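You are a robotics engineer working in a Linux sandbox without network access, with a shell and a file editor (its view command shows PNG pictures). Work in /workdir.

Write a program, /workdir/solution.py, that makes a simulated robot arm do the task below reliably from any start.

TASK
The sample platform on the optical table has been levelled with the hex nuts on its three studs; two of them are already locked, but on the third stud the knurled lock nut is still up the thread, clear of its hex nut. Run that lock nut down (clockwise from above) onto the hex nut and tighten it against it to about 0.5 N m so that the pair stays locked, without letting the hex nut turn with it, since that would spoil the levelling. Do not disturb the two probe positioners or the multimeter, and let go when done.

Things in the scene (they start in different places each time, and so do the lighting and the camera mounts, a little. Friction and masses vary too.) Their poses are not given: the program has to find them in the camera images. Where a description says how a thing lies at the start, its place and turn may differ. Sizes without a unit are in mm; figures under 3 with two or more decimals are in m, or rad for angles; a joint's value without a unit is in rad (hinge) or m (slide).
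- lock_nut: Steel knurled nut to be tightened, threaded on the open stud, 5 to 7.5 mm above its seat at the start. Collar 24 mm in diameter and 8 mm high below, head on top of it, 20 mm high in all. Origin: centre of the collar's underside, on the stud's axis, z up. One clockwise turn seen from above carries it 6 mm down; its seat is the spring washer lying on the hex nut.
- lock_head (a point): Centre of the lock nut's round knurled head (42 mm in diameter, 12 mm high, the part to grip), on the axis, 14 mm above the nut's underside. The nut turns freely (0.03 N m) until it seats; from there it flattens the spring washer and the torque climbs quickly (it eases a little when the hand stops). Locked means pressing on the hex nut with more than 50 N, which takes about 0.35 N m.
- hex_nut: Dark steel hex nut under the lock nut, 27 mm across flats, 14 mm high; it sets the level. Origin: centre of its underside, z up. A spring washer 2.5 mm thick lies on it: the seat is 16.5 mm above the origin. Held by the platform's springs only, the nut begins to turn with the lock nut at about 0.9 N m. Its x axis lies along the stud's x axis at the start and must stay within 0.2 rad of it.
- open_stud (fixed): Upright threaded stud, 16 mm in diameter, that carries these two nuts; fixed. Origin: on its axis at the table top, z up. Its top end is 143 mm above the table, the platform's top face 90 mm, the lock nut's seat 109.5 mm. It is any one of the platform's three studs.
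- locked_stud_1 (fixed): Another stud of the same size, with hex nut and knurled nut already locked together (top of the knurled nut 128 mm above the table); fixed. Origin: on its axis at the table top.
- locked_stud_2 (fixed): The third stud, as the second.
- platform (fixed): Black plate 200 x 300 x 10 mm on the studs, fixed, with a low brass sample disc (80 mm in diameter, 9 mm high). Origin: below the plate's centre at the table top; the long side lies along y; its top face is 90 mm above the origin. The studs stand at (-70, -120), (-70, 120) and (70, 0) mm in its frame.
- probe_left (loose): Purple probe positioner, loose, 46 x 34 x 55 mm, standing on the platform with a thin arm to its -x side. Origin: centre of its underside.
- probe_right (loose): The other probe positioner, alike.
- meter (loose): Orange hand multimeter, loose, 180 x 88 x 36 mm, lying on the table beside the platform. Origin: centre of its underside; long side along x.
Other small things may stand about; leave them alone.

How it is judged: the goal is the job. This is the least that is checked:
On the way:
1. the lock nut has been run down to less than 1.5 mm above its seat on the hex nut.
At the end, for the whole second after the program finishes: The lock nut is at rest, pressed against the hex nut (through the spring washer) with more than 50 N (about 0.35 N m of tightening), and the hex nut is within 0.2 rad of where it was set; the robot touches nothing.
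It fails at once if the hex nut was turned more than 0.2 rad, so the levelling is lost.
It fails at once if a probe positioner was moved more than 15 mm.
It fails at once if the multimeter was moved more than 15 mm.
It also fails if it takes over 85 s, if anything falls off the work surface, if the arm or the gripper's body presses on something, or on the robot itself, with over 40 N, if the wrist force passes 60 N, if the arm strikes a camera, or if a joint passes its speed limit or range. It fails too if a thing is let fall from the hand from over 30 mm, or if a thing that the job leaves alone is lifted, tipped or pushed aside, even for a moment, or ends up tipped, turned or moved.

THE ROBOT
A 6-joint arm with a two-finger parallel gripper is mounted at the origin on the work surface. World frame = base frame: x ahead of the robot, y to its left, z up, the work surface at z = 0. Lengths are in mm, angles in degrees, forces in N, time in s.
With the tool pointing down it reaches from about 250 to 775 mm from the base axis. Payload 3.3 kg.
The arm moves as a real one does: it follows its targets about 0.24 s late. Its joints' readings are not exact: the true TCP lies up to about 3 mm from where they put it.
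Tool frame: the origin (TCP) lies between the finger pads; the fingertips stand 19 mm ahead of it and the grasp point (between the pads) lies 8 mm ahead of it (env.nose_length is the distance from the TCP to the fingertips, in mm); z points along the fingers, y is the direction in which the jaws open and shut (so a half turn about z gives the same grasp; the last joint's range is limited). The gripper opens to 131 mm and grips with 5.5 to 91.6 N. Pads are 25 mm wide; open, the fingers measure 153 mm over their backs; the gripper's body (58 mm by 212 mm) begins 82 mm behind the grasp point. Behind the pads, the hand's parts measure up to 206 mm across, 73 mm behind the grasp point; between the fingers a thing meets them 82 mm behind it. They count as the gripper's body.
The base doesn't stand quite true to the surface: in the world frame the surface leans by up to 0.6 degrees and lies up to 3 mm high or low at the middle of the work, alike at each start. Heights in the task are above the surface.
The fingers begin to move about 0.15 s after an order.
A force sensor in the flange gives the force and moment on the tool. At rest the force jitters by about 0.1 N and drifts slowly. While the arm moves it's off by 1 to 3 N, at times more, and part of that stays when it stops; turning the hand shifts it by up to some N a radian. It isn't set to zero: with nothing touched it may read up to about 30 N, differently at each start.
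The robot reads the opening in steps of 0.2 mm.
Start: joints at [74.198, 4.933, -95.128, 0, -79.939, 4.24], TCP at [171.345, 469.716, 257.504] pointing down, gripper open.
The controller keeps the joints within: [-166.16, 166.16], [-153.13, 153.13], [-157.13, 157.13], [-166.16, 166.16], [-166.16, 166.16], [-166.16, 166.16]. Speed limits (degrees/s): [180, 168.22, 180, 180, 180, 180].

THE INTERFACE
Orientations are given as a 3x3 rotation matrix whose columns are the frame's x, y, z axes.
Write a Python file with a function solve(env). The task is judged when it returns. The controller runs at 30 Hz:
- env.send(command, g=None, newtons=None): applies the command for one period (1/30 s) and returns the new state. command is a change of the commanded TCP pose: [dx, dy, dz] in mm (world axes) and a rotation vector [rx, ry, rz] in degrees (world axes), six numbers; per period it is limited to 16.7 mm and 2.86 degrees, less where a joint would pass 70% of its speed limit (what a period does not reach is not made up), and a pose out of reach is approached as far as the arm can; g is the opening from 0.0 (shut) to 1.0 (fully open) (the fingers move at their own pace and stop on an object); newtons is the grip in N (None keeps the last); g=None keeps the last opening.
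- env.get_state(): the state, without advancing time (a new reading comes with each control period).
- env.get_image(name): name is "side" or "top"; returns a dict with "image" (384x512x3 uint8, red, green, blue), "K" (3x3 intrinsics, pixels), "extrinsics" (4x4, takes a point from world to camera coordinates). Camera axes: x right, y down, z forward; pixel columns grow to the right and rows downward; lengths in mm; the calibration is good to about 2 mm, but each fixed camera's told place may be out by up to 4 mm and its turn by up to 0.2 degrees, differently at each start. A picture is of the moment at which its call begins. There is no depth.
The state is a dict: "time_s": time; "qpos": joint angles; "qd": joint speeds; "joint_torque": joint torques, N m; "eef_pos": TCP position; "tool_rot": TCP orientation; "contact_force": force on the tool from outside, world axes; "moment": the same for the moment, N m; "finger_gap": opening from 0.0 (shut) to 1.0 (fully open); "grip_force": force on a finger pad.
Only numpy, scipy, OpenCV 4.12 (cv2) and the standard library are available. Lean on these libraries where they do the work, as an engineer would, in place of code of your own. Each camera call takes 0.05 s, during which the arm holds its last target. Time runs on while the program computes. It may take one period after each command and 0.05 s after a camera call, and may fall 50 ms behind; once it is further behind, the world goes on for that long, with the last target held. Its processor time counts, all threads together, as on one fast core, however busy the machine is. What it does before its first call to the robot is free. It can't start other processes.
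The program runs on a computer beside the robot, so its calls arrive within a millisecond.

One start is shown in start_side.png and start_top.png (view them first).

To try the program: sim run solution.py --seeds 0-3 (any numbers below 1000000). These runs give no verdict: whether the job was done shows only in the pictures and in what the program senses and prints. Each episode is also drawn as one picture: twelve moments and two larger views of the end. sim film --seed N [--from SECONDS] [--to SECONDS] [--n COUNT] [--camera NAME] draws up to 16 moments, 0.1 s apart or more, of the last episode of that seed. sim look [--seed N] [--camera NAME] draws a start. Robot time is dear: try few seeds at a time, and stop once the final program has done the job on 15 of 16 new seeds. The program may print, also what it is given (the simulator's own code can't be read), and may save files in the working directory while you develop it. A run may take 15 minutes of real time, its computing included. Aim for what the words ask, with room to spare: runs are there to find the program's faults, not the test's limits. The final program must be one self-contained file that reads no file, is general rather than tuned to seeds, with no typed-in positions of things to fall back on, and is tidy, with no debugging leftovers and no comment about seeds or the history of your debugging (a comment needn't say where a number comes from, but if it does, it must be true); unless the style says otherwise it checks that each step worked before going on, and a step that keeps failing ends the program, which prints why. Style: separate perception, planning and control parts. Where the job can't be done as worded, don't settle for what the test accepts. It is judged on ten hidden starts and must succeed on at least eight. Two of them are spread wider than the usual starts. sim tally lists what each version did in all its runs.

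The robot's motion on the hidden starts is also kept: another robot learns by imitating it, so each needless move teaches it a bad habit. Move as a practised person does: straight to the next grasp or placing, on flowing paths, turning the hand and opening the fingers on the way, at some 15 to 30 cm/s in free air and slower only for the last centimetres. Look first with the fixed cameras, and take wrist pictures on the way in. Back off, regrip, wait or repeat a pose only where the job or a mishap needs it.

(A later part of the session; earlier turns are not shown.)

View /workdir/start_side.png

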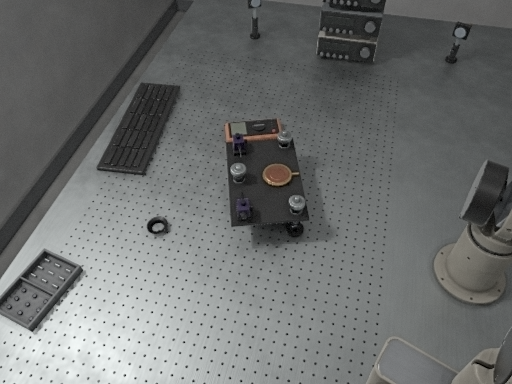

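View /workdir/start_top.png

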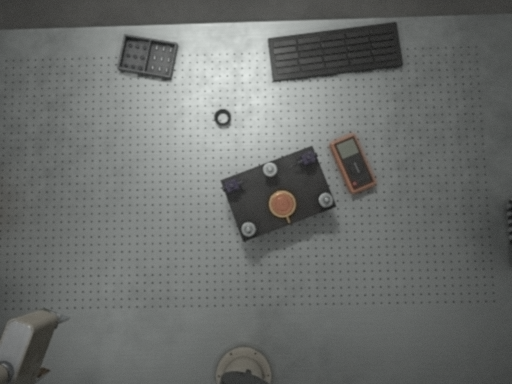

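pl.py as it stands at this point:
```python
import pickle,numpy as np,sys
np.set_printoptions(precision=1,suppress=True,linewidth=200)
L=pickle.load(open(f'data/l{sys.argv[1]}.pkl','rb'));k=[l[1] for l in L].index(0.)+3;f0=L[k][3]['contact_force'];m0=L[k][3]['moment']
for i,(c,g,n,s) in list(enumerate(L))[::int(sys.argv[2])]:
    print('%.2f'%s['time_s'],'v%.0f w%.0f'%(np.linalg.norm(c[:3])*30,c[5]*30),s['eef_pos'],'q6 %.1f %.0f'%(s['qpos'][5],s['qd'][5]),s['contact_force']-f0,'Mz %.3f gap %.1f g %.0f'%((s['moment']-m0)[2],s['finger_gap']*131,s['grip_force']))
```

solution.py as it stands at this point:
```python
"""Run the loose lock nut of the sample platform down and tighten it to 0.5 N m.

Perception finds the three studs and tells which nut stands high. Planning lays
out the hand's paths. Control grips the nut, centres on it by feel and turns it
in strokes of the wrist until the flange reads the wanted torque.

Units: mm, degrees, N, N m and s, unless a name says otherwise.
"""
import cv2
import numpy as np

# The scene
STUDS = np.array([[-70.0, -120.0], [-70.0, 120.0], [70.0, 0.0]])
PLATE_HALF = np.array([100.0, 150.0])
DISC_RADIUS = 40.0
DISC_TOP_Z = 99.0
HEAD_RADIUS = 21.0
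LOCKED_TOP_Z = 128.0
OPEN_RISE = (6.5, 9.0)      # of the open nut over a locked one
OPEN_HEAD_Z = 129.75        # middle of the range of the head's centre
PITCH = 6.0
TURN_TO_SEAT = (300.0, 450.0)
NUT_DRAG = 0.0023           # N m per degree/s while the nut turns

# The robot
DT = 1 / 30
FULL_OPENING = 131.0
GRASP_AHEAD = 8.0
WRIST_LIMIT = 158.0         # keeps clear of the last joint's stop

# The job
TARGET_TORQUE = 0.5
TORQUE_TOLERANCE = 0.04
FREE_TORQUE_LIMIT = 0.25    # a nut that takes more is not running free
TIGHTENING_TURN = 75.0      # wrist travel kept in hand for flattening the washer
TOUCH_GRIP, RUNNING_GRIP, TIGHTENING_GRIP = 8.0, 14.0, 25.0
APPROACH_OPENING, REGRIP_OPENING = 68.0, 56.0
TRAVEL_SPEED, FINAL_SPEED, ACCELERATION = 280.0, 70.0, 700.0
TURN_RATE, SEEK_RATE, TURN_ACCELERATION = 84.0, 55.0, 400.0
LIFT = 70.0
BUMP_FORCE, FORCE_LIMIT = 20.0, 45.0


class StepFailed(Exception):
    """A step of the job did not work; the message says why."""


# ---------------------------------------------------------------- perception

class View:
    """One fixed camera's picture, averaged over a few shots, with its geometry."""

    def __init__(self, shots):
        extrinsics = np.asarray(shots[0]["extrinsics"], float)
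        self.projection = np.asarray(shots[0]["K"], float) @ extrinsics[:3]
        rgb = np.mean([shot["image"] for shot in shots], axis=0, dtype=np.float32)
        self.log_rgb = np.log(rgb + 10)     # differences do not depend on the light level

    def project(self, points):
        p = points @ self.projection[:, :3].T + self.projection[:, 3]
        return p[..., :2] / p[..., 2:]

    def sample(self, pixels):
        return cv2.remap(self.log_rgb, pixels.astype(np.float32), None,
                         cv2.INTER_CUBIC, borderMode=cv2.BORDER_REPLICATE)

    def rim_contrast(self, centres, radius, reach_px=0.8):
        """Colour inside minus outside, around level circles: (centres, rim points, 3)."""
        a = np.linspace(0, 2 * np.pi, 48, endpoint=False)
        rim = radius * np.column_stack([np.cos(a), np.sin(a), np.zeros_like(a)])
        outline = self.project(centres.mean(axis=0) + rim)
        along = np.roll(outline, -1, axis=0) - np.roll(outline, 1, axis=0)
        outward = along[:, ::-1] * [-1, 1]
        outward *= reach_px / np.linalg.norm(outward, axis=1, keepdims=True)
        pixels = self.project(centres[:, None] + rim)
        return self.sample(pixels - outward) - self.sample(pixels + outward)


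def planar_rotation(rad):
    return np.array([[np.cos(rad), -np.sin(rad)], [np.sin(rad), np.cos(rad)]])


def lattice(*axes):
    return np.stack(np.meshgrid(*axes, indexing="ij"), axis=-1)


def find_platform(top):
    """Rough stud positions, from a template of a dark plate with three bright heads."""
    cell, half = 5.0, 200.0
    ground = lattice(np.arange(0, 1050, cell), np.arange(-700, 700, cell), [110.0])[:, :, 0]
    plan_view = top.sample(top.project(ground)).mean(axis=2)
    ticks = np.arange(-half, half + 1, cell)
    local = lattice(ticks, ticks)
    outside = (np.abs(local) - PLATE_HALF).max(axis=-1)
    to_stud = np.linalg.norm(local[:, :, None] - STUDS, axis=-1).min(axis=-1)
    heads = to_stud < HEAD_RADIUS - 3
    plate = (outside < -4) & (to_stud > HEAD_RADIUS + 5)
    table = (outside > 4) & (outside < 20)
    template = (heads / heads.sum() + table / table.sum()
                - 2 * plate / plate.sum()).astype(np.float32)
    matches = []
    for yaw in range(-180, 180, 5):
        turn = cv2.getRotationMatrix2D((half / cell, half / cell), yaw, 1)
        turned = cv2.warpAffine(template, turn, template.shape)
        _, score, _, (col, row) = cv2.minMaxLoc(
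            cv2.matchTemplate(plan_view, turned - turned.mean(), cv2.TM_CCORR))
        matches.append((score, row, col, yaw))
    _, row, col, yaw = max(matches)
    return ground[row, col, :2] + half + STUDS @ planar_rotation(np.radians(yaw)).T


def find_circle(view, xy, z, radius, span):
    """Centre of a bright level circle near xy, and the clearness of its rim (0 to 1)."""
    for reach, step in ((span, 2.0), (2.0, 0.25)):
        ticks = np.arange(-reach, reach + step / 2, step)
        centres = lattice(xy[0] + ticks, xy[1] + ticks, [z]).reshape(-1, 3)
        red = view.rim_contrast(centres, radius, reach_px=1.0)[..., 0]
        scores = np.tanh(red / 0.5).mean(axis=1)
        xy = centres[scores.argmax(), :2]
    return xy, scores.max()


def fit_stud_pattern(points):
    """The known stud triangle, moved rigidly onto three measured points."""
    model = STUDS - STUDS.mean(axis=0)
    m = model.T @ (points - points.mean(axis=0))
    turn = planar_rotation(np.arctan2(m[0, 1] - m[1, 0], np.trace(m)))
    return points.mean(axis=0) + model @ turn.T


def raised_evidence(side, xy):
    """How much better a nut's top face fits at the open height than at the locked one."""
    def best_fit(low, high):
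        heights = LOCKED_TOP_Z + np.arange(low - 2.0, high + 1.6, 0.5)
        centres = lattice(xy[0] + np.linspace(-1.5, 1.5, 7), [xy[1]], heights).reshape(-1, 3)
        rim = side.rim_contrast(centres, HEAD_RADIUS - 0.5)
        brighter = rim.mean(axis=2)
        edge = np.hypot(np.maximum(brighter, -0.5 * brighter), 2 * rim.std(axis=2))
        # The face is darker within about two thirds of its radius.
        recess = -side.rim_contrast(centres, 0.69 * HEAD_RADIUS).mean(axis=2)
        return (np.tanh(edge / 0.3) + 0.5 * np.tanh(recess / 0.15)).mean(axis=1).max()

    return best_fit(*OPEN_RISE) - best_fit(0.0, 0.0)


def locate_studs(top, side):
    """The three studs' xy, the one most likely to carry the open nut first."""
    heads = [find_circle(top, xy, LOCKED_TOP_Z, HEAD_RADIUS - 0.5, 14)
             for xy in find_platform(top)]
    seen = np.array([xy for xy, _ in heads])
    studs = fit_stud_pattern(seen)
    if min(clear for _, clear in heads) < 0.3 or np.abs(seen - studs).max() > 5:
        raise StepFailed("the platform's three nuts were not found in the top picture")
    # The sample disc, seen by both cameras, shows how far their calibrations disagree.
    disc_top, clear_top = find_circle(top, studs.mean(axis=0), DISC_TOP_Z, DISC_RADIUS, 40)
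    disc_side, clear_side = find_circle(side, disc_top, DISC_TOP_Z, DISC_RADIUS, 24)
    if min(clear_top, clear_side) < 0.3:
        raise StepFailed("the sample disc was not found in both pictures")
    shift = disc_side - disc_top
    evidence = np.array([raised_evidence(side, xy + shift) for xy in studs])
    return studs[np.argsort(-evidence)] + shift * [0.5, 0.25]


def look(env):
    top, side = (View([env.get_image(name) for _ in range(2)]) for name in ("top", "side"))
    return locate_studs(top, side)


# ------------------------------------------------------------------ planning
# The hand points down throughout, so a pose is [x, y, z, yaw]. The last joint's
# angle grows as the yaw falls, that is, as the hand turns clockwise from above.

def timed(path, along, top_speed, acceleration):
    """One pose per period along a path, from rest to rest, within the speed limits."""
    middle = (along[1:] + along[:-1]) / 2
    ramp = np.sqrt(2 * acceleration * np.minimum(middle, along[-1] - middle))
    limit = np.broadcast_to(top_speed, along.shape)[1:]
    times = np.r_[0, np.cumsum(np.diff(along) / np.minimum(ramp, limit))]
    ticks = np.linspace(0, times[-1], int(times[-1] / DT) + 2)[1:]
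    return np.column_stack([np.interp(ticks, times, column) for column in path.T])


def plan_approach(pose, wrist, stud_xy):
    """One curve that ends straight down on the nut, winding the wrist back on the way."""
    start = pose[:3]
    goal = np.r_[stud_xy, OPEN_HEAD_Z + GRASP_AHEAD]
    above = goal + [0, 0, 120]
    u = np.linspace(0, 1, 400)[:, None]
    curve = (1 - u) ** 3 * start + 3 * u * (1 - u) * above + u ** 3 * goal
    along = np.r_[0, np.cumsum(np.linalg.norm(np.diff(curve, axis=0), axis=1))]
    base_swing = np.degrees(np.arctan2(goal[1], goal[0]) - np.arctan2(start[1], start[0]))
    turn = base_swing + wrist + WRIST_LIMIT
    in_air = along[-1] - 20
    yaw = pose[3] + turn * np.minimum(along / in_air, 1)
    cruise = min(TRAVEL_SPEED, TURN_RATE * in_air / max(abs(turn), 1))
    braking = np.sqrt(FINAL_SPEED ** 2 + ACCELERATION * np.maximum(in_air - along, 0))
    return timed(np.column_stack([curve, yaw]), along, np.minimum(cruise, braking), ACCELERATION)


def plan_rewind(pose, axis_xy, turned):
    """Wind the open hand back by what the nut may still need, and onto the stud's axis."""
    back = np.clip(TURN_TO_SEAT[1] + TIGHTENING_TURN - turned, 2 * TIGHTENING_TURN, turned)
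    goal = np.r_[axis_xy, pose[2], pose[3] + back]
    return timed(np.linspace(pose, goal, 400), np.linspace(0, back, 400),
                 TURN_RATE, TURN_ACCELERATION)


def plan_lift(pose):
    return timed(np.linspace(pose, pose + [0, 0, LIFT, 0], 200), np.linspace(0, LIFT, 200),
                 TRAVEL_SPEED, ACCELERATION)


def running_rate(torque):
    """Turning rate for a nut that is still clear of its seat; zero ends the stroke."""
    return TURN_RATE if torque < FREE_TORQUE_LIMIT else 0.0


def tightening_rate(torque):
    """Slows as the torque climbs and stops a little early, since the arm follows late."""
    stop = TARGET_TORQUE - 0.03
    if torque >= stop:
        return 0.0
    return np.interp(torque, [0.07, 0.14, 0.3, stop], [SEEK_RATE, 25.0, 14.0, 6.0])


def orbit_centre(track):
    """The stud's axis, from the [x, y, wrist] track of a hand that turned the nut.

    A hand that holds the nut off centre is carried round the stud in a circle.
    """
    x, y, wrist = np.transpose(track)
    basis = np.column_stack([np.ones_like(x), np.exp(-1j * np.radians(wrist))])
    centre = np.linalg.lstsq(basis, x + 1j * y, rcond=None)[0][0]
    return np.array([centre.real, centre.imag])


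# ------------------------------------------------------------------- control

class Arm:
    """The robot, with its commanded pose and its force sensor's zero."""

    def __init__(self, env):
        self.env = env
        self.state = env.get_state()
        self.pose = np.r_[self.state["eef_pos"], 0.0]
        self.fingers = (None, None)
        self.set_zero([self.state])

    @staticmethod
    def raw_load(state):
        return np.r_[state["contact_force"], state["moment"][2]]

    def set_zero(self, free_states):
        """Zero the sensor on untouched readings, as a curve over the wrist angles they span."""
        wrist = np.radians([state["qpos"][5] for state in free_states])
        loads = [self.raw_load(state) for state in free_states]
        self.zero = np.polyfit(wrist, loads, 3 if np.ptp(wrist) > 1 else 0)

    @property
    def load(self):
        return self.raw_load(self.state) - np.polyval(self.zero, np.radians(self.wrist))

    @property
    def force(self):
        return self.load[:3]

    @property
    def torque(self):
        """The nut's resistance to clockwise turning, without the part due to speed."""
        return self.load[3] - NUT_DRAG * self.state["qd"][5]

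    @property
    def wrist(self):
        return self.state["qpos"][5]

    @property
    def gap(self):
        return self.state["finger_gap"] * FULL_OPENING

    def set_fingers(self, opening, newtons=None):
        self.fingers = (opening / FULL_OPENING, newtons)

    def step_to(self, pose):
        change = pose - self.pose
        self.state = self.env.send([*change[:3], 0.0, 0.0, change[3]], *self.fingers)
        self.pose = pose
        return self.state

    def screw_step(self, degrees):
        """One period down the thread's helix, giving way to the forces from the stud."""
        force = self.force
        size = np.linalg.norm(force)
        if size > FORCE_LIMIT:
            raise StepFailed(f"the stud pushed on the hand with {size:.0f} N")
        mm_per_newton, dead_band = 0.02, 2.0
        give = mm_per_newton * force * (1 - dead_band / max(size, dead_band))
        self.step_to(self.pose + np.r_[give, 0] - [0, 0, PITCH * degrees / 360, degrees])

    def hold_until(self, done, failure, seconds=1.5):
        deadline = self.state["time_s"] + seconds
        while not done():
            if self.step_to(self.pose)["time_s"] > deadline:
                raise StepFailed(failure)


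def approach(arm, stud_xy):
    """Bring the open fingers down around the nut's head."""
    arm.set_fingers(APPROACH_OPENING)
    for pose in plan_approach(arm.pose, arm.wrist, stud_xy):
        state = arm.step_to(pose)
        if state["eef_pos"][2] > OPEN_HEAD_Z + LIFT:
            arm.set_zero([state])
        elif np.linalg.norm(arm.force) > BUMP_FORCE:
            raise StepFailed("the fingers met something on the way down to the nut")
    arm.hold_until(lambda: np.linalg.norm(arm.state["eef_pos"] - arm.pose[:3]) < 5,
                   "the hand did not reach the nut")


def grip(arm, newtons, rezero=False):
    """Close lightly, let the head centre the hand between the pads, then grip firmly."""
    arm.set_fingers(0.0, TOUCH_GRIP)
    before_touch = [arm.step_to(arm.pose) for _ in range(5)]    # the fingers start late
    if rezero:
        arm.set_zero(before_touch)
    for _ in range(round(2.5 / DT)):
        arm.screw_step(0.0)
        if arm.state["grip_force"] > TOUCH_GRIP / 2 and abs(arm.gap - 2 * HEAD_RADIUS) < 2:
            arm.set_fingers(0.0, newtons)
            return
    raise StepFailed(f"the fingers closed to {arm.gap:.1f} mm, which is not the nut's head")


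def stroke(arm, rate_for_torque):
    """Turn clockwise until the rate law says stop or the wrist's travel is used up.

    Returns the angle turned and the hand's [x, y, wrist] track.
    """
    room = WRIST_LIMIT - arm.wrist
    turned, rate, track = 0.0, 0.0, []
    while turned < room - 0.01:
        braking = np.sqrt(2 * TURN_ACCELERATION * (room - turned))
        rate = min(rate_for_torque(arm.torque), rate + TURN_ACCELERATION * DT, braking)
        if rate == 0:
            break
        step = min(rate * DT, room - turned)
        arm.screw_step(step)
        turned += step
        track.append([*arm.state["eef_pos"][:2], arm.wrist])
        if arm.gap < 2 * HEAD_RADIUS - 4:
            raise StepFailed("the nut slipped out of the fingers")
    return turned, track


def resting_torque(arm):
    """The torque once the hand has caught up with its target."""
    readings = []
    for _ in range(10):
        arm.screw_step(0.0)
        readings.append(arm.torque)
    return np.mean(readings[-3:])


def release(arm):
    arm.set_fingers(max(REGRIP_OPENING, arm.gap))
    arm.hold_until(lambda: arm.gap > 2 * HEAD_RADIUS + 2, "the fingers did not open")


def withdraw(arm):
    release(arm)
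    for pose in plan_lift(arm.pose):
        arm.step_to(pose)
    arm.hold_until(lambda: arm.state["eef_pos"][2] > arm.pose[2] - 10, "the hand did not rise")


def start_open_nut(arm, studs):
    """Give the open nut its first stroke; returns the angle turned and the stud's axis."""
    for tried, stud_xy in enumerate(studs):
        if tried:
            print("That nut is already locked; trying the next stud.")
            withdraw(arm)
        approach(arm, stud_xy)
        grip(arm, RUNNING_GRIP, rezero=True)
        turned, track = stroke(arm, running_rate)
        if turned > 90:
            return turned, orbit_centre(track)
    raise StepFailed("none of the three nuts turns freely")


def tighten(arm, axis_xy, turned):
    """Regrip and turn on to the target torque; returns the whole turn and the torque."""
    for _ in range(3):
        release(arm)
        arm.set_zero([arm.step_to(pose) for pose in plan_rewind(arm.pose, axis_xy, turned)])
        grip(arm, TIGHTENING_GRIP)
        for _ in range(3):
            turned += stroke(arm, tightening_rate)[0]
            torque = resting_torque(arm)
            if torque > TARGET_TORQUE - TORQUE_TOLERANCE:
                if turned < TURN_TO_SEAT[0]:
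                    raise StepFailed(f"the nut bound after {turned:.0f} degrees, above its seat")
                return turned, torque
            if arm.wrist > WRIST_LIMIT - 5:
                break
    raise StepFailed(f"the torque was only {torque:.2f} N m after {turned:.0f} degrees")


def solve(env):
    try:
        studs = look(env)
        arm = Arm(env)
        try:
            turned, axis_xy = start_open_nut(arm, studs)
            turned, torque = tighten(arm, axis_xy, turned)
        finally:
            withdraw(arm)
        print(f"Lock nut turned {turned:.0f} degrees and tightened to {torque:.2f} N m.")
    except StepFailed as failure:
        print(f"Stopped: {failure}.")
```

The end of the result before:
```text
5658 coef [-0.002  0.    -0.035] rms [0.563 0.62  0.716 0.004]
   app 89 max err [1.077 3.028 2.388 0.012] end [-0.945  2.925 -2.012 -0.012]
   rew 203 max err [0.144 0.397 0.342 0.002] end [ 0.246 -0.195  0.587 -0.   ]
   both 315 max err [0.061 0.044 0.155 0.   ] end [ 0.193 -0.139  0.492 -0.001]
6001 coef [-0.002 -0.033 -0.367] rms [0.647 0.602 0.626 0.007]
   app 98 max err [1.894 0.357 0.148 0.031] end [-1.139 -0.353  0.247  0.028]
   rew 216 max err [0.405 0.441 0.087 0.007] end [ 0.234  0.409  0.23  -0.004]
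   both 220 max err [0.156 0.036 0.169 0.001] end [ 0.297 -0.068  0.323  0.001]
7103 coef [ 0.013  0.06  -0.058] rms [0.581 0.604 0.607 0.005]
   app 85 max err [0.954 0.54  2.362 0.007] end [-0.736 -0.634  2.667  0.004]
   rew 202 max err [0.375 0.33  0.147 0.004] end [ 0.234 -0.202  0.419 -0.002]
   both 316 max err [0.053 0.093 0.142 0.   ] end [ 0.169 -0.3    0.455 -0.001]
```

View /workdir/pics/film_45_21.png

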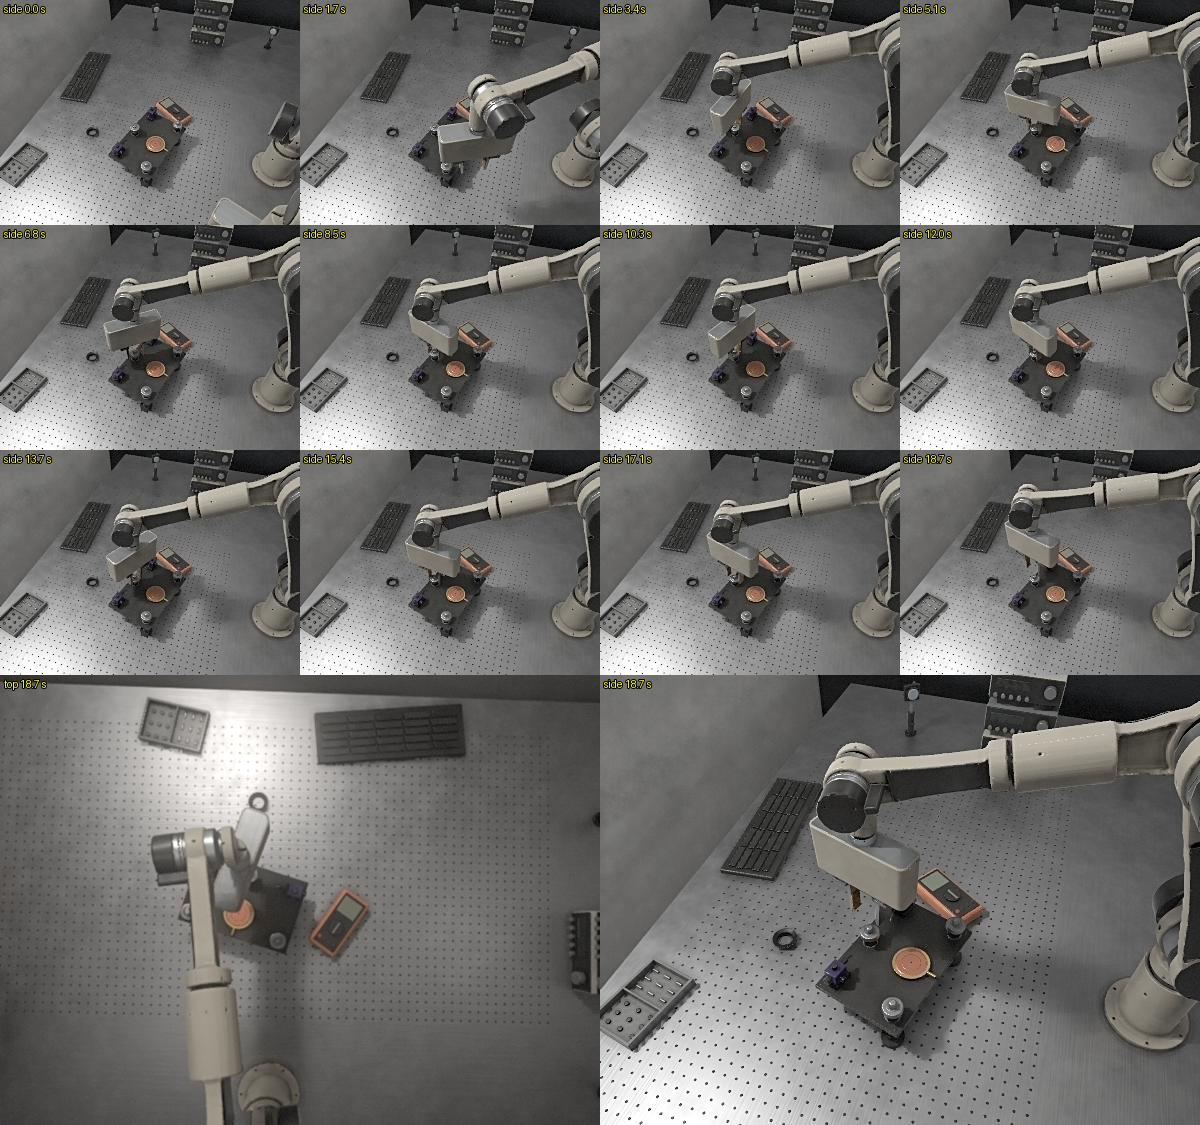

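```bash
cd /workdir; python3 - <<'E'
s=open('solution.py').read()
def R(a,b):
    global s
    assert s.count(a)==1,a
    s=s.replace(a,b)
a=s.index('class Arm:');b=s.index('    @property\n    def force(')
s=s[:a]+'''class SensorZero:
    """What the flange sensor reads with nothing touched: a sinusoid in the hand's yaw.

    Its swing can be as large as the tightening torque, so it is learnt from the
    moves in free air. Channels: the three forces and the vertical moment.
    """

    def __init__(self):
        ridge = (3.0, 3.0, 3.0, 0.003)      # holds the fit flat until the hand has turned
        self.normal = np.array([np.diag([0.0, r, r]) for r in ridge])
        self.sums = np.zeros((4, 3))

    @staticmethod
    def reading_and_basis(state):
        return (np.r_[state["contact_force"], state["moment"][2]],
                np.r_[1.0, np.asarray(state["tool_rot"])[:2, 0]])

    def learn(self, state):
        reading, basis = self.reading_and_basis(state)
        self.normal += np.outer(basis, basis)
        self.sums += np.outer(reading, basis)

    def load(self, state):
        reading, basis = self.reading_and_basis(state)
        return reading - np.linalg.solve(self.normal, self.sums[..., None])[..., 0] @ basis


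class Arm:
    """The robot, with its commanded pose and the outside load on its hand."""

    def __init__(self, env):
        self.env = env
        self.state = env.get_state()
        self.pose = np.r_[self.state["eef_pos"], 0.0]
        self.fingers = (None, None)
        self.zero = SensorZero()
        self.zero.learn(self.state)
        self.load = np.zeros(4)

'''+s[b:]
R("        self.pose = pose\n","        self.pose = pose\n        self.load = self.zero.load(self.state)\n")
R("def screw_step(self, degrees):","def screw_step(self, degrees, yielding):")
R("""        mm_per_newton, dead_band = 0.02, 2.0
        give = mm_per_newton * force * (1 - dead_band / max(size, dead_band))
""","""        give = yielding * DT * force * (1 - DEAD_BAND / max(size, DEAD_BAND))
""")
R("BUMP_FORCE, FORCE_LIMIT = 20.0, 45.0\n","DEAD_BAND, BUMP_FORCE, FORCE_LIMIT = 2.0, 20.0, 45.0\nCENTRING_YIELD, CENTRED_YIELD = 0.5, 0.15       # mm/s per N\n")
R("            arm.set_zero([state])","            arm.zero.learn(state)")
R("newtons, rezero=False","newtons");R(", rezero=True","")
R("""    before_touch = [arm.step_to(arm.pose) for _ in range(5)]    # the fingers start late
    if rezero:
        arm.set_zero(before_touch)
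    for _ in range(round(2.5 / DT)):
        arm.screw_step(0.0)
""","""    for _ in range(4):      # the fingers start late, so the hand is still free
        arm.zero.learn(arm.step_to(arm.pose))
    for _ in range(round(2.5 / DT)):
        arm.screw_step(0.0, CENTRING_YIELD)
""")
R("def stroke(arm, rate_for_torque):","def stroke(arm, rate_for_torque, yielding):");R("screw_step(step)","screw_step(step, yielding)")
R("screw_step(0.0)","screw_step(0.0, CENTRED_YIELD)");R("arm, running_rate)","arm, running_rate, CENTRING_YIELD)");R("arm, tightening_rate)","arm, tightening_rate, CENTRED_YIELD)")
R("        arm.set_zero([arm.step_to(pose) for pose in plan_rewind(arm.pose, axis_xy, turned)])","        for pose in plan_rewind(arm.pose, axis_xy, turned):\n            arm.zero.learn(arm.step_to(pose))")
open('solution.py','w').write(s)
E
cat >> wrap.txt <<'E'
    g=[l[1] for l in log];e=len(g)-g[::-1].index(0.);M=np.array([l[3]['moment'][2] for l in log]);q=[l[3]['qpos'][5] for l in log]
    z=M[e+8:e+14].mean();print('drop at release %.3f peak %.3f grips %d q6 %.0f..%.0f end %.0f'%(M[e-3:e].mean()-z,M[e-30:e+5].max()-z,sum(a>0 and b==0 for a,b in zip(g,g[1:])),min(q),max(q),q[-1]))
E
cat solution.py wrap.txt > dev.py; sim run dev.py --seeds 21,30,37,38 | tee r.txt; python3 pl.py $(awk '/log/{print $2}' r.txt | sed -n 3p) 5 | tail -n +18
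```

```text
seed 21: ran (18.43 s)
  peaks (forces smoothed over 0.04 s; joint_speed as a share of its limit): {'wrist_N': 21.29, 'joint_speed': 0.47}
  printed:
    seen [600.1  63.6] felt-seen [-1.6 -4.3]
    Lock nut turned 486 degrees and tightened to 0.50 N m.
    log 6001
    drop at release 0.502 peak 0.515 grips 2 q6 -159..156 end 118
seed 30: ran (16.43 s)
  peaks (forces smoothed over 0.04 s; joint_speed as a share of its limit): {'wrist_N': 21.36, 'joint_speed': 0.47}
  printed:
    seen [ 485.1 -149. ] felt-seen [-0.1  2.1]
    Lock nut turned 400 degrees and tightened to 0.50 N m.
    log 4851
    drop at release 0.509 peak 0.533 grips 2 q6 -158..157 end 33
seed 37: ran (15.63 s)
  peaks (forces smoothed over 0.04 s; joint_speed as a share of its limit): {'wrist_N': 23.94, 'joint_speed': 0.52}
  printed:
    seen [459.4 108.9] felt-seen [-1.  -1.1]
    Lock nut turned 406 degrees and tightened to 0.51 N m.
    log 4594
    drop at release 0.521 peak 0.548 grips 2 q6 -158..157 end 39
seed 38: ran (17.5 s)
  peaks (forces smoothed over 0.04 s; joint_speed as a share of its limit): {'wrist_N': 12.35, 'joint_speed': 0.47}
  printed:
    seen [ 475.6 -274.5] felt-seen [ 0.  -1.3]
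    Lock nut turned 452 degrees and tightened to 0.52 N m.
    log 4756
    drop at release 0.534 peak 0.542 grips 2 q6 -158..156 end 85
seed 21 drawn, picture: /workdir/pics/film_49_21.png
seed 30 drawn, picture: /workdir/pics/film_49_30.png
seed 37 drawn, picture: /workdir/pics/film_49_37.png
seed 38 drawn, picture: /workdir/pics/film_49_38.png
4 run
3.07 v0 w0 [459.3 109.3 140.5] q6 -157.7 -1 [ 0.2  0.3 -0.4] Mz -0.004 gap 68.0 g 0
3.23 v0 w0 [459.7 109.3 139.2] q6 -157.7 -0 [-0.3  0.4  0.2] Mz -0.004 gap 56.9 g 0
3.40 v5 w-40 [459.7 107.9 138.9] q6 -157.7 -0 [-5.8 -2.8 12.5] Mz -0.034 gap 41.7 g 14
3.57 v5 w-84 [459.7 107.9 138.8] q6 -155.2 34 [-6.  -4.5 10.8] Mz 0.133 gap 41.7 g 14
3.73 v3 w-84 [459.6 107.7 138.7] q6 -146.4 67 [-3.9 -4.9  8.4] Mz 0.231 gap 41.7 g 14
3.90 v2 w-84 [459.5 107.4 138.5] q6 -134.0 79 [-2.1 -4.6  6.1] Mz 0.304 gap 41.7 g 14
4.07 v2 w-84 [459.4 107.1 138.3] q6 -120.5 82 [-1.1 -3.4  3.9] Mz 0.349 gap 41.7 g 14
4.23 v1 w-84 [459.2 106.9 138.1] q6 -106.6 83 [-3.6 -0.5  2.4] Mz 0.368 gap 41.7 g 14
4.40 v1 w-84 [458.9 106.7 137.9] q6 -92.7 84 [-3.7 -0.   1.1] Mz 0.366 gap 41.7 g 14
4.57 v1 w-84 [458.6 106.6 137.7] q6 -78.7 84 [-3.8  1.7  0.8] Mz 0.347 gap 41.7 g 14
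4.73 v1 w-84 [458.4 106.5 137.4] q6 -64.7 84 [-4.4  3.2  1.2] Mz 0.320 gap 41.7 g 14
4.90 v1 w-84 [458.  106.5 137.2] q6 -50.7 84 [-6.8  5.5  1.8] Mz 0.284 gap 41.7 g 14
5.07 v2 w-84 [457.7 106.6 137. ] q6 -36.7 84 [-5.2  7.1  0.7] Mz 0.213 gap 41.7 g 14
5.23 v2 w-84 [457.5 106.8 136.8] q6 -22.7 84 [-5.2  9.  -1.5] Mz 0.155 gap 41.7 g 14
5.40 v3 w-84 [457.2 107.  136.5] q6 -8.7 84 [-3.6 10.5 -3.4] Mz 0.088 gap 41.7 g 14
5.57 v3 w-84 [457.1 107.3 136.3] q6 5.3 84 [-3.2 12.6 -3. ] Mz 0.032 gap 41.7 g 14
5.73 v5 w-84 [457.  107.6 136.1] q6 19.4 84 [-2.9 14.6 -4.9] Mz -0.044 gap 41.7 g 14
5.90 v7 w-84 [457.1 107.9 135.9] q6 33.4 84 [-2.5 16.3 -7. ] Mz -0.107 gap 41.7 g 14
6.07 v7 w-84 [457.2 108.2 135.6] q6 47.5 84 [-2.2 15.1 -8.1] Mz -0.152 gap 41.7 g 14
6.23 v5 w-84 [457.4 108.6 135.4] q6 61.6 85 [-0.8  9.  -4.5] Mz -0.182 gap 41.7 g 14
6.40 v2 w-84 [457.6 108.9 135.1] q6 75.7 84 [1.4 5.2 1.6] Mz -0.205 gap 41.7 g 14
6.57 v1 w-84 [457.9 109.1 134.8] q6 89.7 84 [0.9 5.3 3.2] Mz -0.195 gap 41.7 g 14
6.73 v1 w-84 [458.2 109.1 134.6] q6 103.8 84 [3.  3.1 2.2] Mz -0.180 gap 41.7 g 14
6.90 v2 w-84 [458.5 109.1 134.4] q6 117.8 84 [5.4 4.4 2.7] Mz -0.149 gap 41.7 g 14
7.07 v2 w-84 [458.8 109.1 134.1] q6 131.8 84 [7.  2.8 2.3] Mz -0.104 gap 41.7 g 14
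7.23 v4 w-0 [459.  108.9 133.9] q6 145.4 73 [6.7 1.4 5.6] Mz -0.078 gap 41.7 g 14
7.40 v0 w0 [459.1 108.8 133.7] q6 154.0 32 [1.9 1.5 2.1] Mz -0.249 gap 42.5 g 0
7.57 v1 w52 [458.8 109.  133. ] q6 156.9 4 [2.1 0.9 0.3] Mz -0.235 gap 55.4 g 0
7.73 v2 w83 [458.9 110.3 133.3] q6 154.1 -40 [ 2.1  0.7 -0.7] Mz -0.240 gap 56.0 g 0
7.90 v2 w83 [459.  110.4 133.3] q6 144.7 -69 [2.6 1.7 0.4] Mz -0.280 gap 56.0 g 0
8.07 v2 w83 [459.  110.4 133.3] q6 132.1 -79 [4.  1.8 0. ] Mz -0.328 gap 56.0 g 0
8.23 v2 w83 [459.  110.4 133.4] q6 118.6 -82 [ 1.8  2.2 -0.8] Mz -0.370 gap 56.0 g 0
8.40 v2 w83 [459.  110.4 133.3] q6 104.8 -83 [ 1.1  2.8 -0.1] Mz -0.396 gap 56.0 g 0
8.57 v2 w83 [459.  110.4 133.4] q6 91.0 -83 [ 3.   4.  -0.4] Mz -0.424 gap 56.0 g 0
8.73 v2 w83 [459.  110.4 133.4] q6 77.1 -83 [ 2.3  4.8 -0.4] Mz -0.421 gap 56.0 g 0
8.90 v2 w83 [459.  110.4 133.4] q6 63.2 -83 [1.3 4.3 0.9] Mz -0.418 gap 56.0 g 0
9.07 v2 w83 [459.  110.4 133.4] q6 49.3 -83 [ 2.2  5.7 -0.1] Mz -0.378 gap 56.0 g 0
9.23 v2 w83 [459.  110.4 133.4] q6 35.5 -83 [-0.5  4.3  0.4] Mz -0.327 gap 56.0 g 0
9.40 v2 w83 [459.  110.4 133.4] q6 21.6 -83 [-0.1  5.1 -0.4] Mz -0.284 gap 56.0 g 0
9.57 v2 w83 [459.  110.4 133.4] q6 7.7 -83 [-1.   5.6  0.1] Mz -0.216 gap 56.0 g 0
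9.73 v2 w83 [459.  110.4 133.4] q6 -6.2 -83 [-1.9  5.2 -0.1] Mz -0.146 gap 56.0 g 0
9.90 v2 w83 [459.  110.4 133.4] q6 -20.0 -83 [-1.2  4.7 -0.7] Mz -0.084 gap 56.0 g 0
10.07 v1 w38 [459.  110.3 133.4] q6 -33.8 -79 [-2.   4.2  0.3] Mz -0.021 gap 56.0 g 0
10.23 v0 w0 [459.1 110.1 133.4] q6 -44.6 -46 [-2.3  4.5  0. ] Mz 0.040 gap 56.0 g 0
10.40 v0 w0 [459.1 110.  133.4] q6 -49.4 -15 [ 0.   3.4 -0.7] Mz -0.029 gap 41.7 g 10
10.57 v1 w-55 [459.1 109.8 133.4] q6 -50.5 5 [-2.7  8.9 -3.5] Mz 0.044 gap 41.5 g 25
10.73 v3 w-55 [459.2 109.7 133.4] q6 -46.5 37 [  4.1  11.1 -12.8] Mz 0.152 gap 41.5 g 25
10.90 v3 w-55 [459.4 109.6 133.3] q6 -39.1 50 [  7.    9.6 -16. ] Mz 0.153 gap 41.5 g 25
11.07 v4 w-55 [459.6 109.5 133.2] q6 -30.4 54 [  8.8   7.8 -17.8] Mz 0.129 gap 41.5 g 25
11.23 v4 w-55 [459.9 109.3 133.1] q6 -21.3 55 [ 10.1   5.3 -19.9] Mz 0.089 gap 41.5 g 25
11.40 v4 w-55 [460.1 109.  132.9] q6 -12.2 55 [  9.8   3.4 -20.6] Mz 0.048 gap 41.5 g 25
11.57 v4 w-55 [460.2 108.7 132.9] q6 -3.0 55 [  8.7   2.  -19.5] Mz 0.022 gap 41.5 g 25
11.73 v2 w-45 [460.4 108.4 132.8] q6 6.1 55 [ 7.8  2.2 -8.9] Mz 0.004 gap 41.5 g 25
11.90 v1 w-31 [460.4 108.1 132.7] q6 14.7 47 [ 7.4  1.6 -1.9] Mz 0.006 gap 41.5 g 25
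12.07 v1 w-22 [460.5 107.8 132.7] q6 21.5 34 [ 5.4 -0.1  2.8] Mz 0.015 gap 41.5 g 25
12.23 v1 w-15 [460.5 107.6 132.6] q6 26.3 24 [3.4 0.  5.4] Mz 0.056 gap 41.5 g 25
12.40 v1 w-11 [460.5 107.5 132.6] q6 29.8 18 [ 1.5 -0.3  7. ] Mz 0.092 gap 41.5 g 25
12.57 v1 w-9 [460.5 107.4 132.6] q6 32.3 13 [ 1.  -0.6  7. ] Mz 0.116 gap 41.5 g 25
12.73 v1 w-8 [460.5 107.3 132.6] q6 34.2 10 [-0.3 -0.3  6.5] Mz 0.128 gap 41.5 g 25
12.90 v1 w-7 [460.5 107.3 132.6] q6 35.8 8 [-1.   0.3  6.7] Mz 0.144 gap 41.5 g 25
13.07 v1 w0 [460.5 107.2 132.6] q6 37.0 7 [-1.8 -0.4  7.2] Mz 0.158 gap 41.5 g 25
13.23 v1 w0 [460.5 107.2 132.6] q6 37.9 3 [-2.4  0.3  7.5] Mz 0.164 gap 41.5 g 25
13.40 v0 w0 [460.5 107.1 132.6] q6 38.3 1 [-2.6  1.   7.9] Mz 0.198 gap 41.5 g 25
13.57 v0 w0 [460.5 107.2 132.6] q6 38.5 0 [2.  5.6 1.1] Mz -0.356 gap 46.7 g 0
13.73 v105 w0 [460.5 107.2 132.4] q6 38.5 0 [ 1.1  6.4 -0.1] Mz -0.355 gap 55.8 g 0
13.90 v209 w0 [457.9 106.7 135.8] q6 38.5 0 [ 0.   6.6 -2.2] Mz -0.350 gap 56.0 g 0
14.07 v105 w0 [459.6 107.1 158.8] q6 38.6 0 [ 0.8  5.3 -0.4] Mz -0.339 gap 56.0 g 0
14.23 v0 w0 [460.9 107.4 183.9] q6 38.6 -0 [ 0.8  5.7 -0.4] Mz -0.349 gap 56.0 g 0
```

```bash
cd /workdir; python3 - <<'E'
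s=open('solution.py').read()
a='''    arm.hold_until(lambda: np.linalg.norm(arm.state["eef_pos"] - arm.pose[:3]) < 5,
                   "the hand did not reach the nut")'''
assert a in s
s=s.replace(a,'''    arm.hold_until(arm.has_arrived, "the hand did not reach the nut")''')
s=s.replace('''    def set_fingers(''','''    def has_arrived(self):
        """Close to the target, or as close as the joints' friction lets the hand come."""
        at_rest = np.abs(self.state["qd"]).max() < 1.0
        return np.linalg.norm(self.state["eef_pos"] - self.pose[:3]) < (9 if at_rest else 5)

    def set_fingers(''')
open('solution.py','w').write(s)
E
cat solution.py wrap.txt | sed "s/_I\['s'\]=_look(env)/_I['s']=_look(env)[[1,0,2]]/" > dev.py; sim run dev.py --seeds 13
```

```text
seed 13: ran (18.57 s)
  peaks (forces smoothed over 0.04 s; joint_speed as a share of its limit): {'wrist_N': 22.99, 'joint_speed': 0.62}
  printed:
    That nut is already locked; trying the next stud.
    seen [460.1 328.8] felt-seen [ -39.7 -239.9]
    Lock nut turned 389 degrees and tightened to 0.51 N m.
    log 4600
    drop at release 0.516 peak 0.525 grips 3 q6 -159..156 end 22
seed 13 drawn, picture: /workdir/pics/film_50_13.png
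1 run
```

```bash
cd /workdir; sim run solution.py --seeds 1000-1007 | grep -v drawn; sim run solution.py --seeds 1008-1015 | grep -v drawn; ls pics | tail -20; sim tally
```

```text
seed 1000: ran (16.57 s)
  peaks (forces smoothed over 0.04 s; joint_speed as a share of its limit): {'wrist_N': 18.93, 'joint_speed': 0.47}
  printed:
    Lock nut turned 418 degrees and tightened to 0.52 N m.
seed 1001: ran (16.1 s)
  peaks (forces smoothed over 0.04 s; joint_speed as a share of its limit): {'wrist_N': 25.08, 'joint_speed': 0.47}
  printed:
    Lock nut turned 378 degrees and tightened to 0.51 N m.
seed 1002: ran (15.7 s)
  peaks (forces smoothed over 0.04 s; joint_speed as a share of its limit): {'wrist_N': 28.78, 'joint_speed': 0.47}
  printed:
    Lock nut turned 389 degrees and tightened to 0.51 N m.
seed 1003: ran (16.33 s)
  peaks (forces smoothed over 0.04 s; joint_speed as a share of its limit): {'wrist_N': 13.08, 'joint_speed': 0.47}
  printed:
    Lock nut turned 436 degrees and tightened to 0.51 N m.
seed 1004: ran (16.6 s)
  peaks (forces smoothed over 0.04 s; joint_speed as a share of its limit): {'wrist_N': 24.02, 'joint_speed': 0.47}
  printed:
    Lock nut turned 400 degrees and tightened to 0.51 N m.
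seed 1005: ran (17.33 s)
  peaks (forces smoothed over 0.04 s; joint_speed as a share of its limit): {'wrist_N': 13.97, 'joint_speed': 0.47}
  printed:
    Lock nut turned 486 degrees and tightened to 0.52 N m.
seed 1006: ran (15.97 s)
  peaks (forces smoothed over 0.04 s; joint_speed as a share of its limit): {'wrist_N': 10.03, 'joint_speed': 0.48}
  printed:
    Lock nut turned 429 degrees and tightened to 0.51 N m.
seed 1007: ran (15.57 s)
  peaks (forces smoothed over 0.04 s; joint_speed as a share of its limit): {'wrist_N': 16.21, 'joint_speed': 0.47}
  printed:
    Lock nut turned 387 degrees and tightened to 0.54 N m.
8 run
seed 1008: ran (16.43 s)
  peaks (forces smoothed over 0.04 s; joint_speed as a share of its limit): {'wrist_N': 13.78, 'joint_speed': 0.63}
  printed:
    Lock nut turned 463 degrees and tightened to 0.52 N m.
seed 1009: ran (16.67 s)
  peaks (forces smoothed over 0.04 s; joint_speed as a share of its limit): {'wrist_N': 13.13, 'joint_speed': 0.47}
  printed:
    Lock nut turned 440 degrees and tightened to 0.51 N m.
seed 1010: ran (18.23 s)
  peaks (forces smoothed over 0.04 s; joint_speed as a share of its limit): {'wrist_N': 22.61, 'joint_speed': 0.47}
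  printed:
    Lock nut turned 504 degrees and tightened to 0.53 N m.
seed 1011: ran (16.43 s)
  peaks (forces smoothed over 0.04 s; joint_speed as a share of its limit): {'wrist_N': 16.27, 'joint_speed': 0.47}
  printed:
    Lock nut turned 440 degrees and tightened to 0.52 N m.
seed 1012: ran (18.6 s)
  peaks (forces smoothed over 0.04 s; joint_speed as a share of its limit): {'wrist_N': 22.34, 'joint_speed': 0.47}
  printed:
    Lock nut turned 489 degrees and tightened to 0.51 N m.
seed 1013: ran (16.23 s)
  peaks (forces smoothed over 0.04 s; joint_speed as a share of its limit): {'wrist_N': 15.39, 'joint_speed': 0.47}
  printed:
    Lock nut turned 428 degrees and tightened to 0.52 N m.
seed 1014: ran (15.83 s)
  peaks (forces smoothed over 0.04 s; joint_speed as a share of its limit): {'wrist_N': 17.76, 'joint_speed': 0.47}
  printed:
    Lock nut turned 372 degrees and tightened to 0.51 N m.
seed 1015: ran (17.73 s)
  peaks (forces smoothed over 0.04 s; joint_speed as a share of its limit): {'wrist_N': 27.28, 'joint_speed': 0.47}
  printed:
    Lock nut turned 490 degrees and tightened to 0.52 N m.
8 run
film_49_30.png
film_49_37.png
film_49_38.png
film_50_13.png
film_58_1000.png
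film_58_1001.png
film_58_1002.png
film_58_1003.png
film_58_1004.png
film_58_1005.png
film_58_1006.png
film_58_1007.png
film_66_1008.png
film_66_1009.png
film_66_1010.png
film_66_1011.png
film_66_1012.png
film_66_1013.png
film_66_1014.png
film_66_1015.png
version 1, grab.py: 8 runs, on seeds 0-7; peak wrist force 0 N, highest fall 0 mm, largest shift of a thing to be left alone 0 mm
version 2, grab.py: 32 runs, on seeds 8-39; peak wrist force 0 N, highest fall 0 mm, largest shift of a thing to be left alone 0 mm
version 3, exp.py: 1 runs, on seeds 3; peak wrist force 22 N, highest fall 0 mm, largest shift of a thing to be left alone 0 mm
version 4, exp.py: 1 runs, on seeds 3; peak wrist force 26 N, highest fall 0 mm, largest shift of a thing to be left alone 0 mm
version 5, dev.py: 3 runs, on seeds 3,21,36; peak wrist force 21 N, highest fall 0 mm, largest shift of a thing to be left alone 0 mm
version 6, dev.py: 4 runs, on seeds 21,30,37-38; peak wrist force 24 N, highest fall 0 mm, largest shift of a thing to be left alone 0 mm
version 7, dev.py: 1 runs, on seeds 13; peak wrist force 23 N, highest fall 0 mm, largest shift of a thing to be left alone 0 mm
version 8, solution.py as it stands: 16 runs, on seeds 1000-1015; peak wrist force 29 N, highest fall 0 mm, largest shift of a thing to be left alone 0 mm
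```

View /workdir/pics/film_66_1010.png

```bash
cd /workdir; sed -n '1,48p;/- control/,$p' solution.py; grep -nE 'seed|pickle|open\(' solution.py
```

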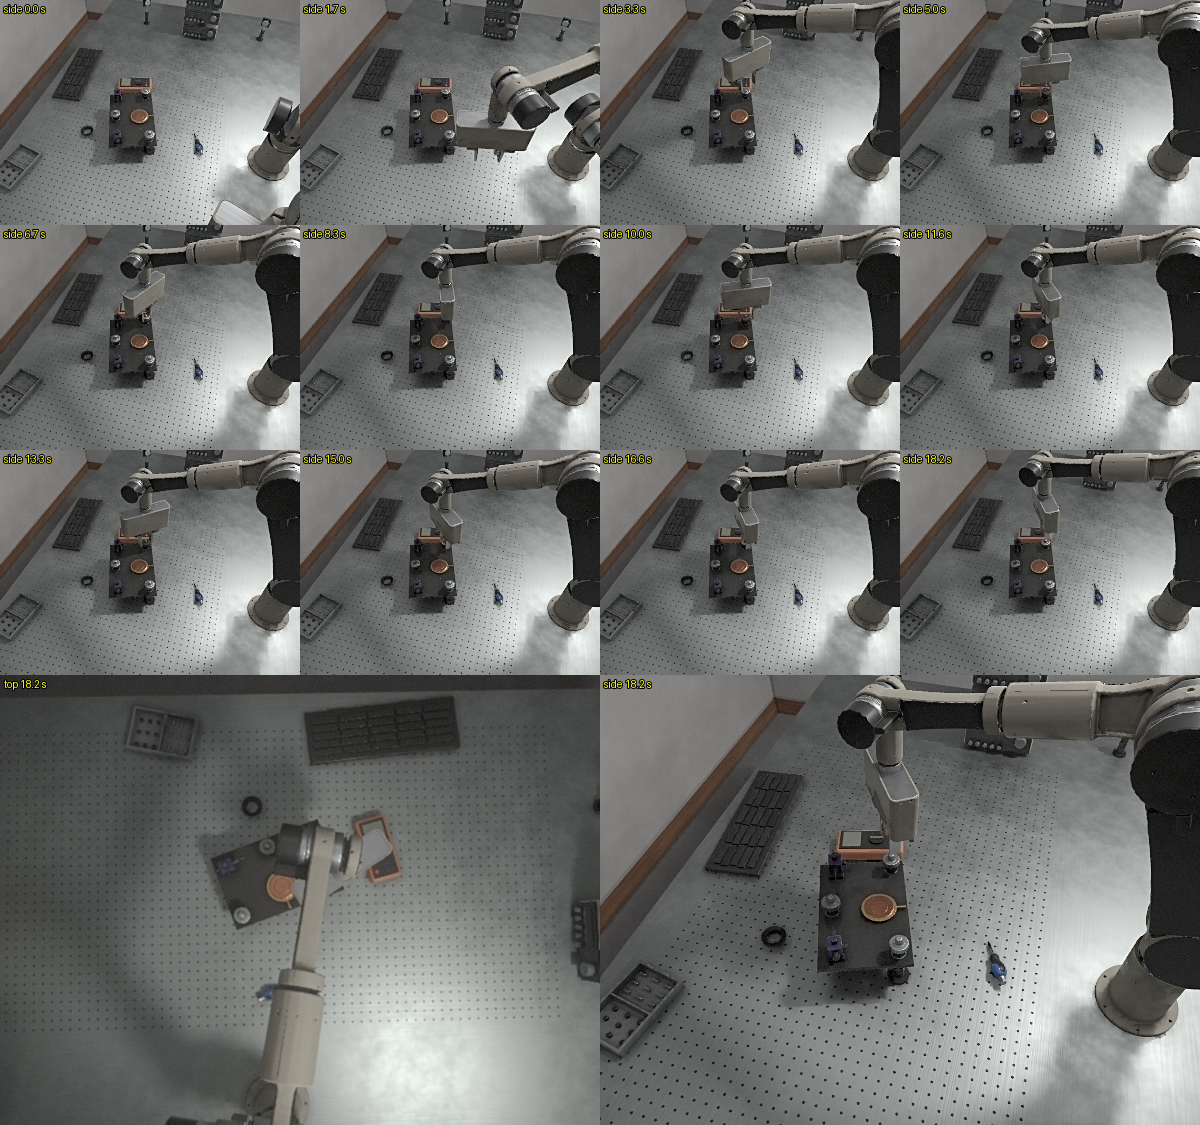

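```text
"""Run the loose lock nut of the sample platform down and tighten it to 0.5 N m.

Perception finds the three studs and tells which nut stands high. Planning lays
out the hand's paths. Control grips the nut, centres on it by feel and turns it
in strokes of the wrist until the flange reads the wanted torque.

Units: mm, degrees, N, N m and s, unless a name says otherwise.
"""
import cv2
import numpy as np

# The scene
STUDS = np.array([[-70.0, -120.0], [-70.0, 120.0], [70.0, 0.0]])
PLATE_HALF = np.array([100.0, 150.0])
DISC_RADIUS = 40.0
DISC_TOP_Z = 99.0
HEAD_RADIUS = 21.0
LOCKED_TOP_Z = 128.0
OPEN_RISE = (6.5, 9.0)      # of the open nut over a locked one
OPEN_HEAD_Z = 129.75        # middle of the range of the head's centre
PITCH = 6.0
TURN_TO_SEAT = (300.0, 450.0)
NUT_DRAG = 0.0023           # N m per degree/s while the nut turns

# The robot
DT = 1 / 30
FULL_OPENING = 131.0
GRASP_AHEAD = 8.0
WRIST_LIMIT = 158.0         # keeps clear of the last joint's stop

# The job
TARGET_TORQUE = 0.5
TORQUE_TOLERANCE = 0.04
FREE_TORQUE_LIMIT = 0.25    # a nut that takes more is not running free
TIGHTENING_TURN = 75.0      # wrist travel kept in hand for flattening the washer
TOUCH_GRIP, RUNNING_GRIP, TIGHTENING_GRIP = 8.0, 14.0, 25.0
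APPROACH_OPENING, REGRIP_OPENING = 68.0, 56.0
TRAVEL_SPEED, FINAL_SPEED, ACCELERATION = 280.0, 70.0, 700.0
TURN_RATE, SEEK_RATE, TURN_ACCELERATION = 84.0, 55.0, 400.0
LIFT = 70.0
DEAD_BAND, BUMP_FORCE, FORCE_LIMIT = 2.0, 20.0, 45.0
CENTRING_YIELD, CENTRED_YIELD = 0.5, 0.15       # mm/s per N


class StepFailed(Exception):
    """A step of the job did not work; the message says why."""


# ------------------------------------------------------------------- control

class SensorZero:
    """What the flange sensor reads with nothing touched: a sinusoid in the hand's yaw.

    Its swing can be as large as the tightening torque, so it is learnt from the
    moves in free air. Channels: the three forces and the vertical moment.
    """

    def __init__(self):
        ridge = (3.0, 3.0, 3.0, 0.003)      # holds the fit flat until the hand has turned
        self.normal = np.array([np.diag([0.0, r, r]) for r in ridge])
        self.sums = np.zeros((4, 3))

    @staticmethod
    def reading_and_basis(state):
        return (np.r_[state["contact_force"], state["moment"][2]],
                np.r_[1.0, np.asarray(state["tool_rot"])[:2, 0]])

    def learn(self, state):
        reading, basis = self.reading_and_basis(state)
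        self.normal += np.outer(basis, basis)
        self.sums += np.outer(reading, basis)

    def load(self, state):
        reading, basis = self.reading_and_basis(state)
        return reading - np.linalg.solve(self.normal, self.sums[..., None])[..., 0] @ basis


class Arm:
    """The robot, with its commanded pose and the outside load on its hand."""

    def __init__(self, env):
        self.env = env
        self.state = env.get_state()
        self.pose = np.r_[self.state["eef_pos"], 0.0]
        self.fingers = (None, None)
        self.zero = SensorZero()
        self.zero.learn(self.state)
        self.load = np.zeros(4)

    @property
    def force(self):
        return self.load[:3]

    @property
    def torque(self):
        """The nut's resistance to clockwise turning, without the part due to speed."""
        return self.load[3] - NUT_DRAG * self.state["qd"][5]

    @property
    def wrist(self):
        return self.state["qpos"][5]

    @property
    def gap(self):
        return self.state["finger_gap"] * FULL_OPENING

    def has_arrived(self):
        """Close to the target, or as close as the joints' friction lets the hand come."""
        at_rest = np.abs(self.state["qd"]).max() < 1.0
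        return np.linalg.norm(self.state["eef_pos"] - self.pose[:3]) < (9 if at_rest else 5)

    def set_fingers(self, opening, newtons=None):
        self.fingers = (opening / FULL_OPENING, newtons)

    def step_to(self, pose):
        change = pose - self.pose
        self.state = self.env.send([*change[:3], 0.0, 0.0, change[3]], *self.fingers)
        self.pose = pose
        self.load = self.zero.load(self.state)
        return self.state

    def screw_step(self, degrees, yielding):
        """One period down the thread's helix, giving way to the forces from the stud."""
        force = self.force
        size = np.linalg.norm(force)
        if size > FORCE_LIMIT:
            raise StepFailed(f"the stud pushed on the hand with {size:.0f} N")
        give = yielding * DT * force * (1 - DEAD_BAND / max(size, DEAD_BAND))
        self.step_to(self.pose + np.r_[give, 0] - [0, 0, PITCH * degrees / 360, degrees])

    def hold_until(self, done, failure, seconds=1.5):
        deadline = self.state["time_s"] + seconds
        while not done():
            if self.step_to(self.pose)["time_s"] > deadline:
                raise StepFailed(failure)


def approach(arm, stud_xy):
    """Bring the open fingers down around the nut's head."""
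    arm.set_fingers(APPROACH_OPENING)
    for pose in plan_approach(arm.pose, arm.wrist, stud_xy):
        state = arm.step_to(pose)
        if state["eef_pos"][2] > OPEN_HEAD_Z + LIFT:
            arm.zero.learn(state)
        elif np.linalg.norm(arm.force) > BUMP_FORCE:
            raise StepFailed("the fingers met something on the way down to the nut")
    arm.hold_until(arm.has_arrived, "the hand did not reach the nut")


def grip(arm, newtons):
    """Close lightly, let the head centre the hand between the pads, then grip firmly."""
    arm.set_fingers(0.0, TOUCH_GRIP)
    for _ in range(4):      # the fingers start late, so the hand is still free
        arm.zero.learn(arm.step_to(arm.pose))
    for _ in range(round(2.5 / DT)):
        arm.screw_step(0.0, CENTRING_YIELD)
        if arm.state["grip_force"] > TOUCH_GRIP / 2 and abs(arm.gap - 2 * HEAD_RADIUS) < 2:
            arm.set_fingers(0.0, newtons)
            return
    raise StepFailed(f"the fingers closed to {arm.gap:.1f} mm, which is not the nut's head")


def stroke(arm, rate_for_torque, yielding):
    """Turn clockwise until the rate law says stop or the wrist's travel is used up.

    Returns the angle turned and the hand's [x, y, wrist] track.
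    """
    room = WRIST_LIMIT - arm.wrist
    turned, rate, track = 0.0, 0.0, []
    while turned < room - 0.01:
        braking = np.sqrt(2 * TURN_ACCELERATION * (room - turned))
        rate = min(rate_for_torque(arm.torque), rate + TURN_ACCELERATION * DT, braking)
        if rate == 0:
            break
        step = min(rate * DT, room - turned)
        arm.screw_step(step, yielding)
        turned += step
        track.append([*arm.state["eef_pos"][:2], arm.wrist])
        if arm.gap < 2 * HEAD_RADIUS - 4:
            raise StepFailed("the nut slipped out of the fingers")
    return turned, track


def resting_torque(arm):
    """The torque once the hand has caught up with its target."""
    readings = []
    for _ in range(10):
        arm.screw_step(0.0, CENTRED_YIELD)
        readings.append(arm.torque)
    return np.mean(readings[-3:])


def release(arm):
    arm.set_fingers(max(REGRIP_OPENING, arm.gap))
    arm.hold_until(lambda: arm.gap > 2 * HEAD_RADIUS + 2, "the fingers did not open")


def withdraw(arm):
    release(arm)
    for pose in plan_lift(arm.pose):
        arm.step_to(pose)
    arm.hold_until(lambda: arm.state["eef_pos"][2] > arm.pose[2] - 10, "the hand did not rise")


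def start_open_nut(arm, studs):
    """Give the open nut its first stroke; returns the angle turned and the stud's axis."""
    for tried, stud_xy in enumerate(studs):
        if tried:
            print("That nut is already locked; trying the next stud.")
            withdraw(arm)
        approach(arm, stud_xy)
        grip(arm, RUNNING_GRIP)
        turned, track = stroke(arm, running_rate, CENTRING_YIELD)
        if turned > 90:
            return turned, orbit_centre(track)
    raise StepFailed("none of the three nuts turns freely")


def tighten(arm, axis_xy, turned):
    """Regrip and turn on to the target torque; returns the whole turn and the torque."""
    for _ in range(3):
        release(arm)
        for pose in plan_rewind(arm.pose, axis_xy, turned):
            arm.zero.learn(arm.step_to(pose))
        grip(arm, TIGHTENING_GRIP)
        for _ in range(3):
            turned += stroke(arm, tightening_rate, CENTRED_YIELD)[0]
            torque = resting_torque(arm)
            if torque > TARGET_TORQUE - TORQUE_TOLERANCE:
                if turned < TURN_TO_SEAT[0]:
                    raise StepFailed(f"the nut bound after {turned:.0f} degrees, above its seat")
                return turned, torque
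            if arm.wrist > WRIST_LIMIT - 5:
                break
    raise StepFailed(f"the torque was only {torque:.2f} N m after {turned:.0f} degrees")


def solve(env):
    try:
        studs = look(env)
        arm = Arm(env)
        try:
            turned, axis_xy = start_open_nut(arm, studs)
            turned, torque = tighten(arm, axis_xy, turned)
        finally:
            withdraw(arm)
        print(f"Lock nut turned {turned:.0f} degrees and tightened to {torque:.2f} N m.")
    except StepFailed as failure:
        print(f"Stopped: {failure}.")
```

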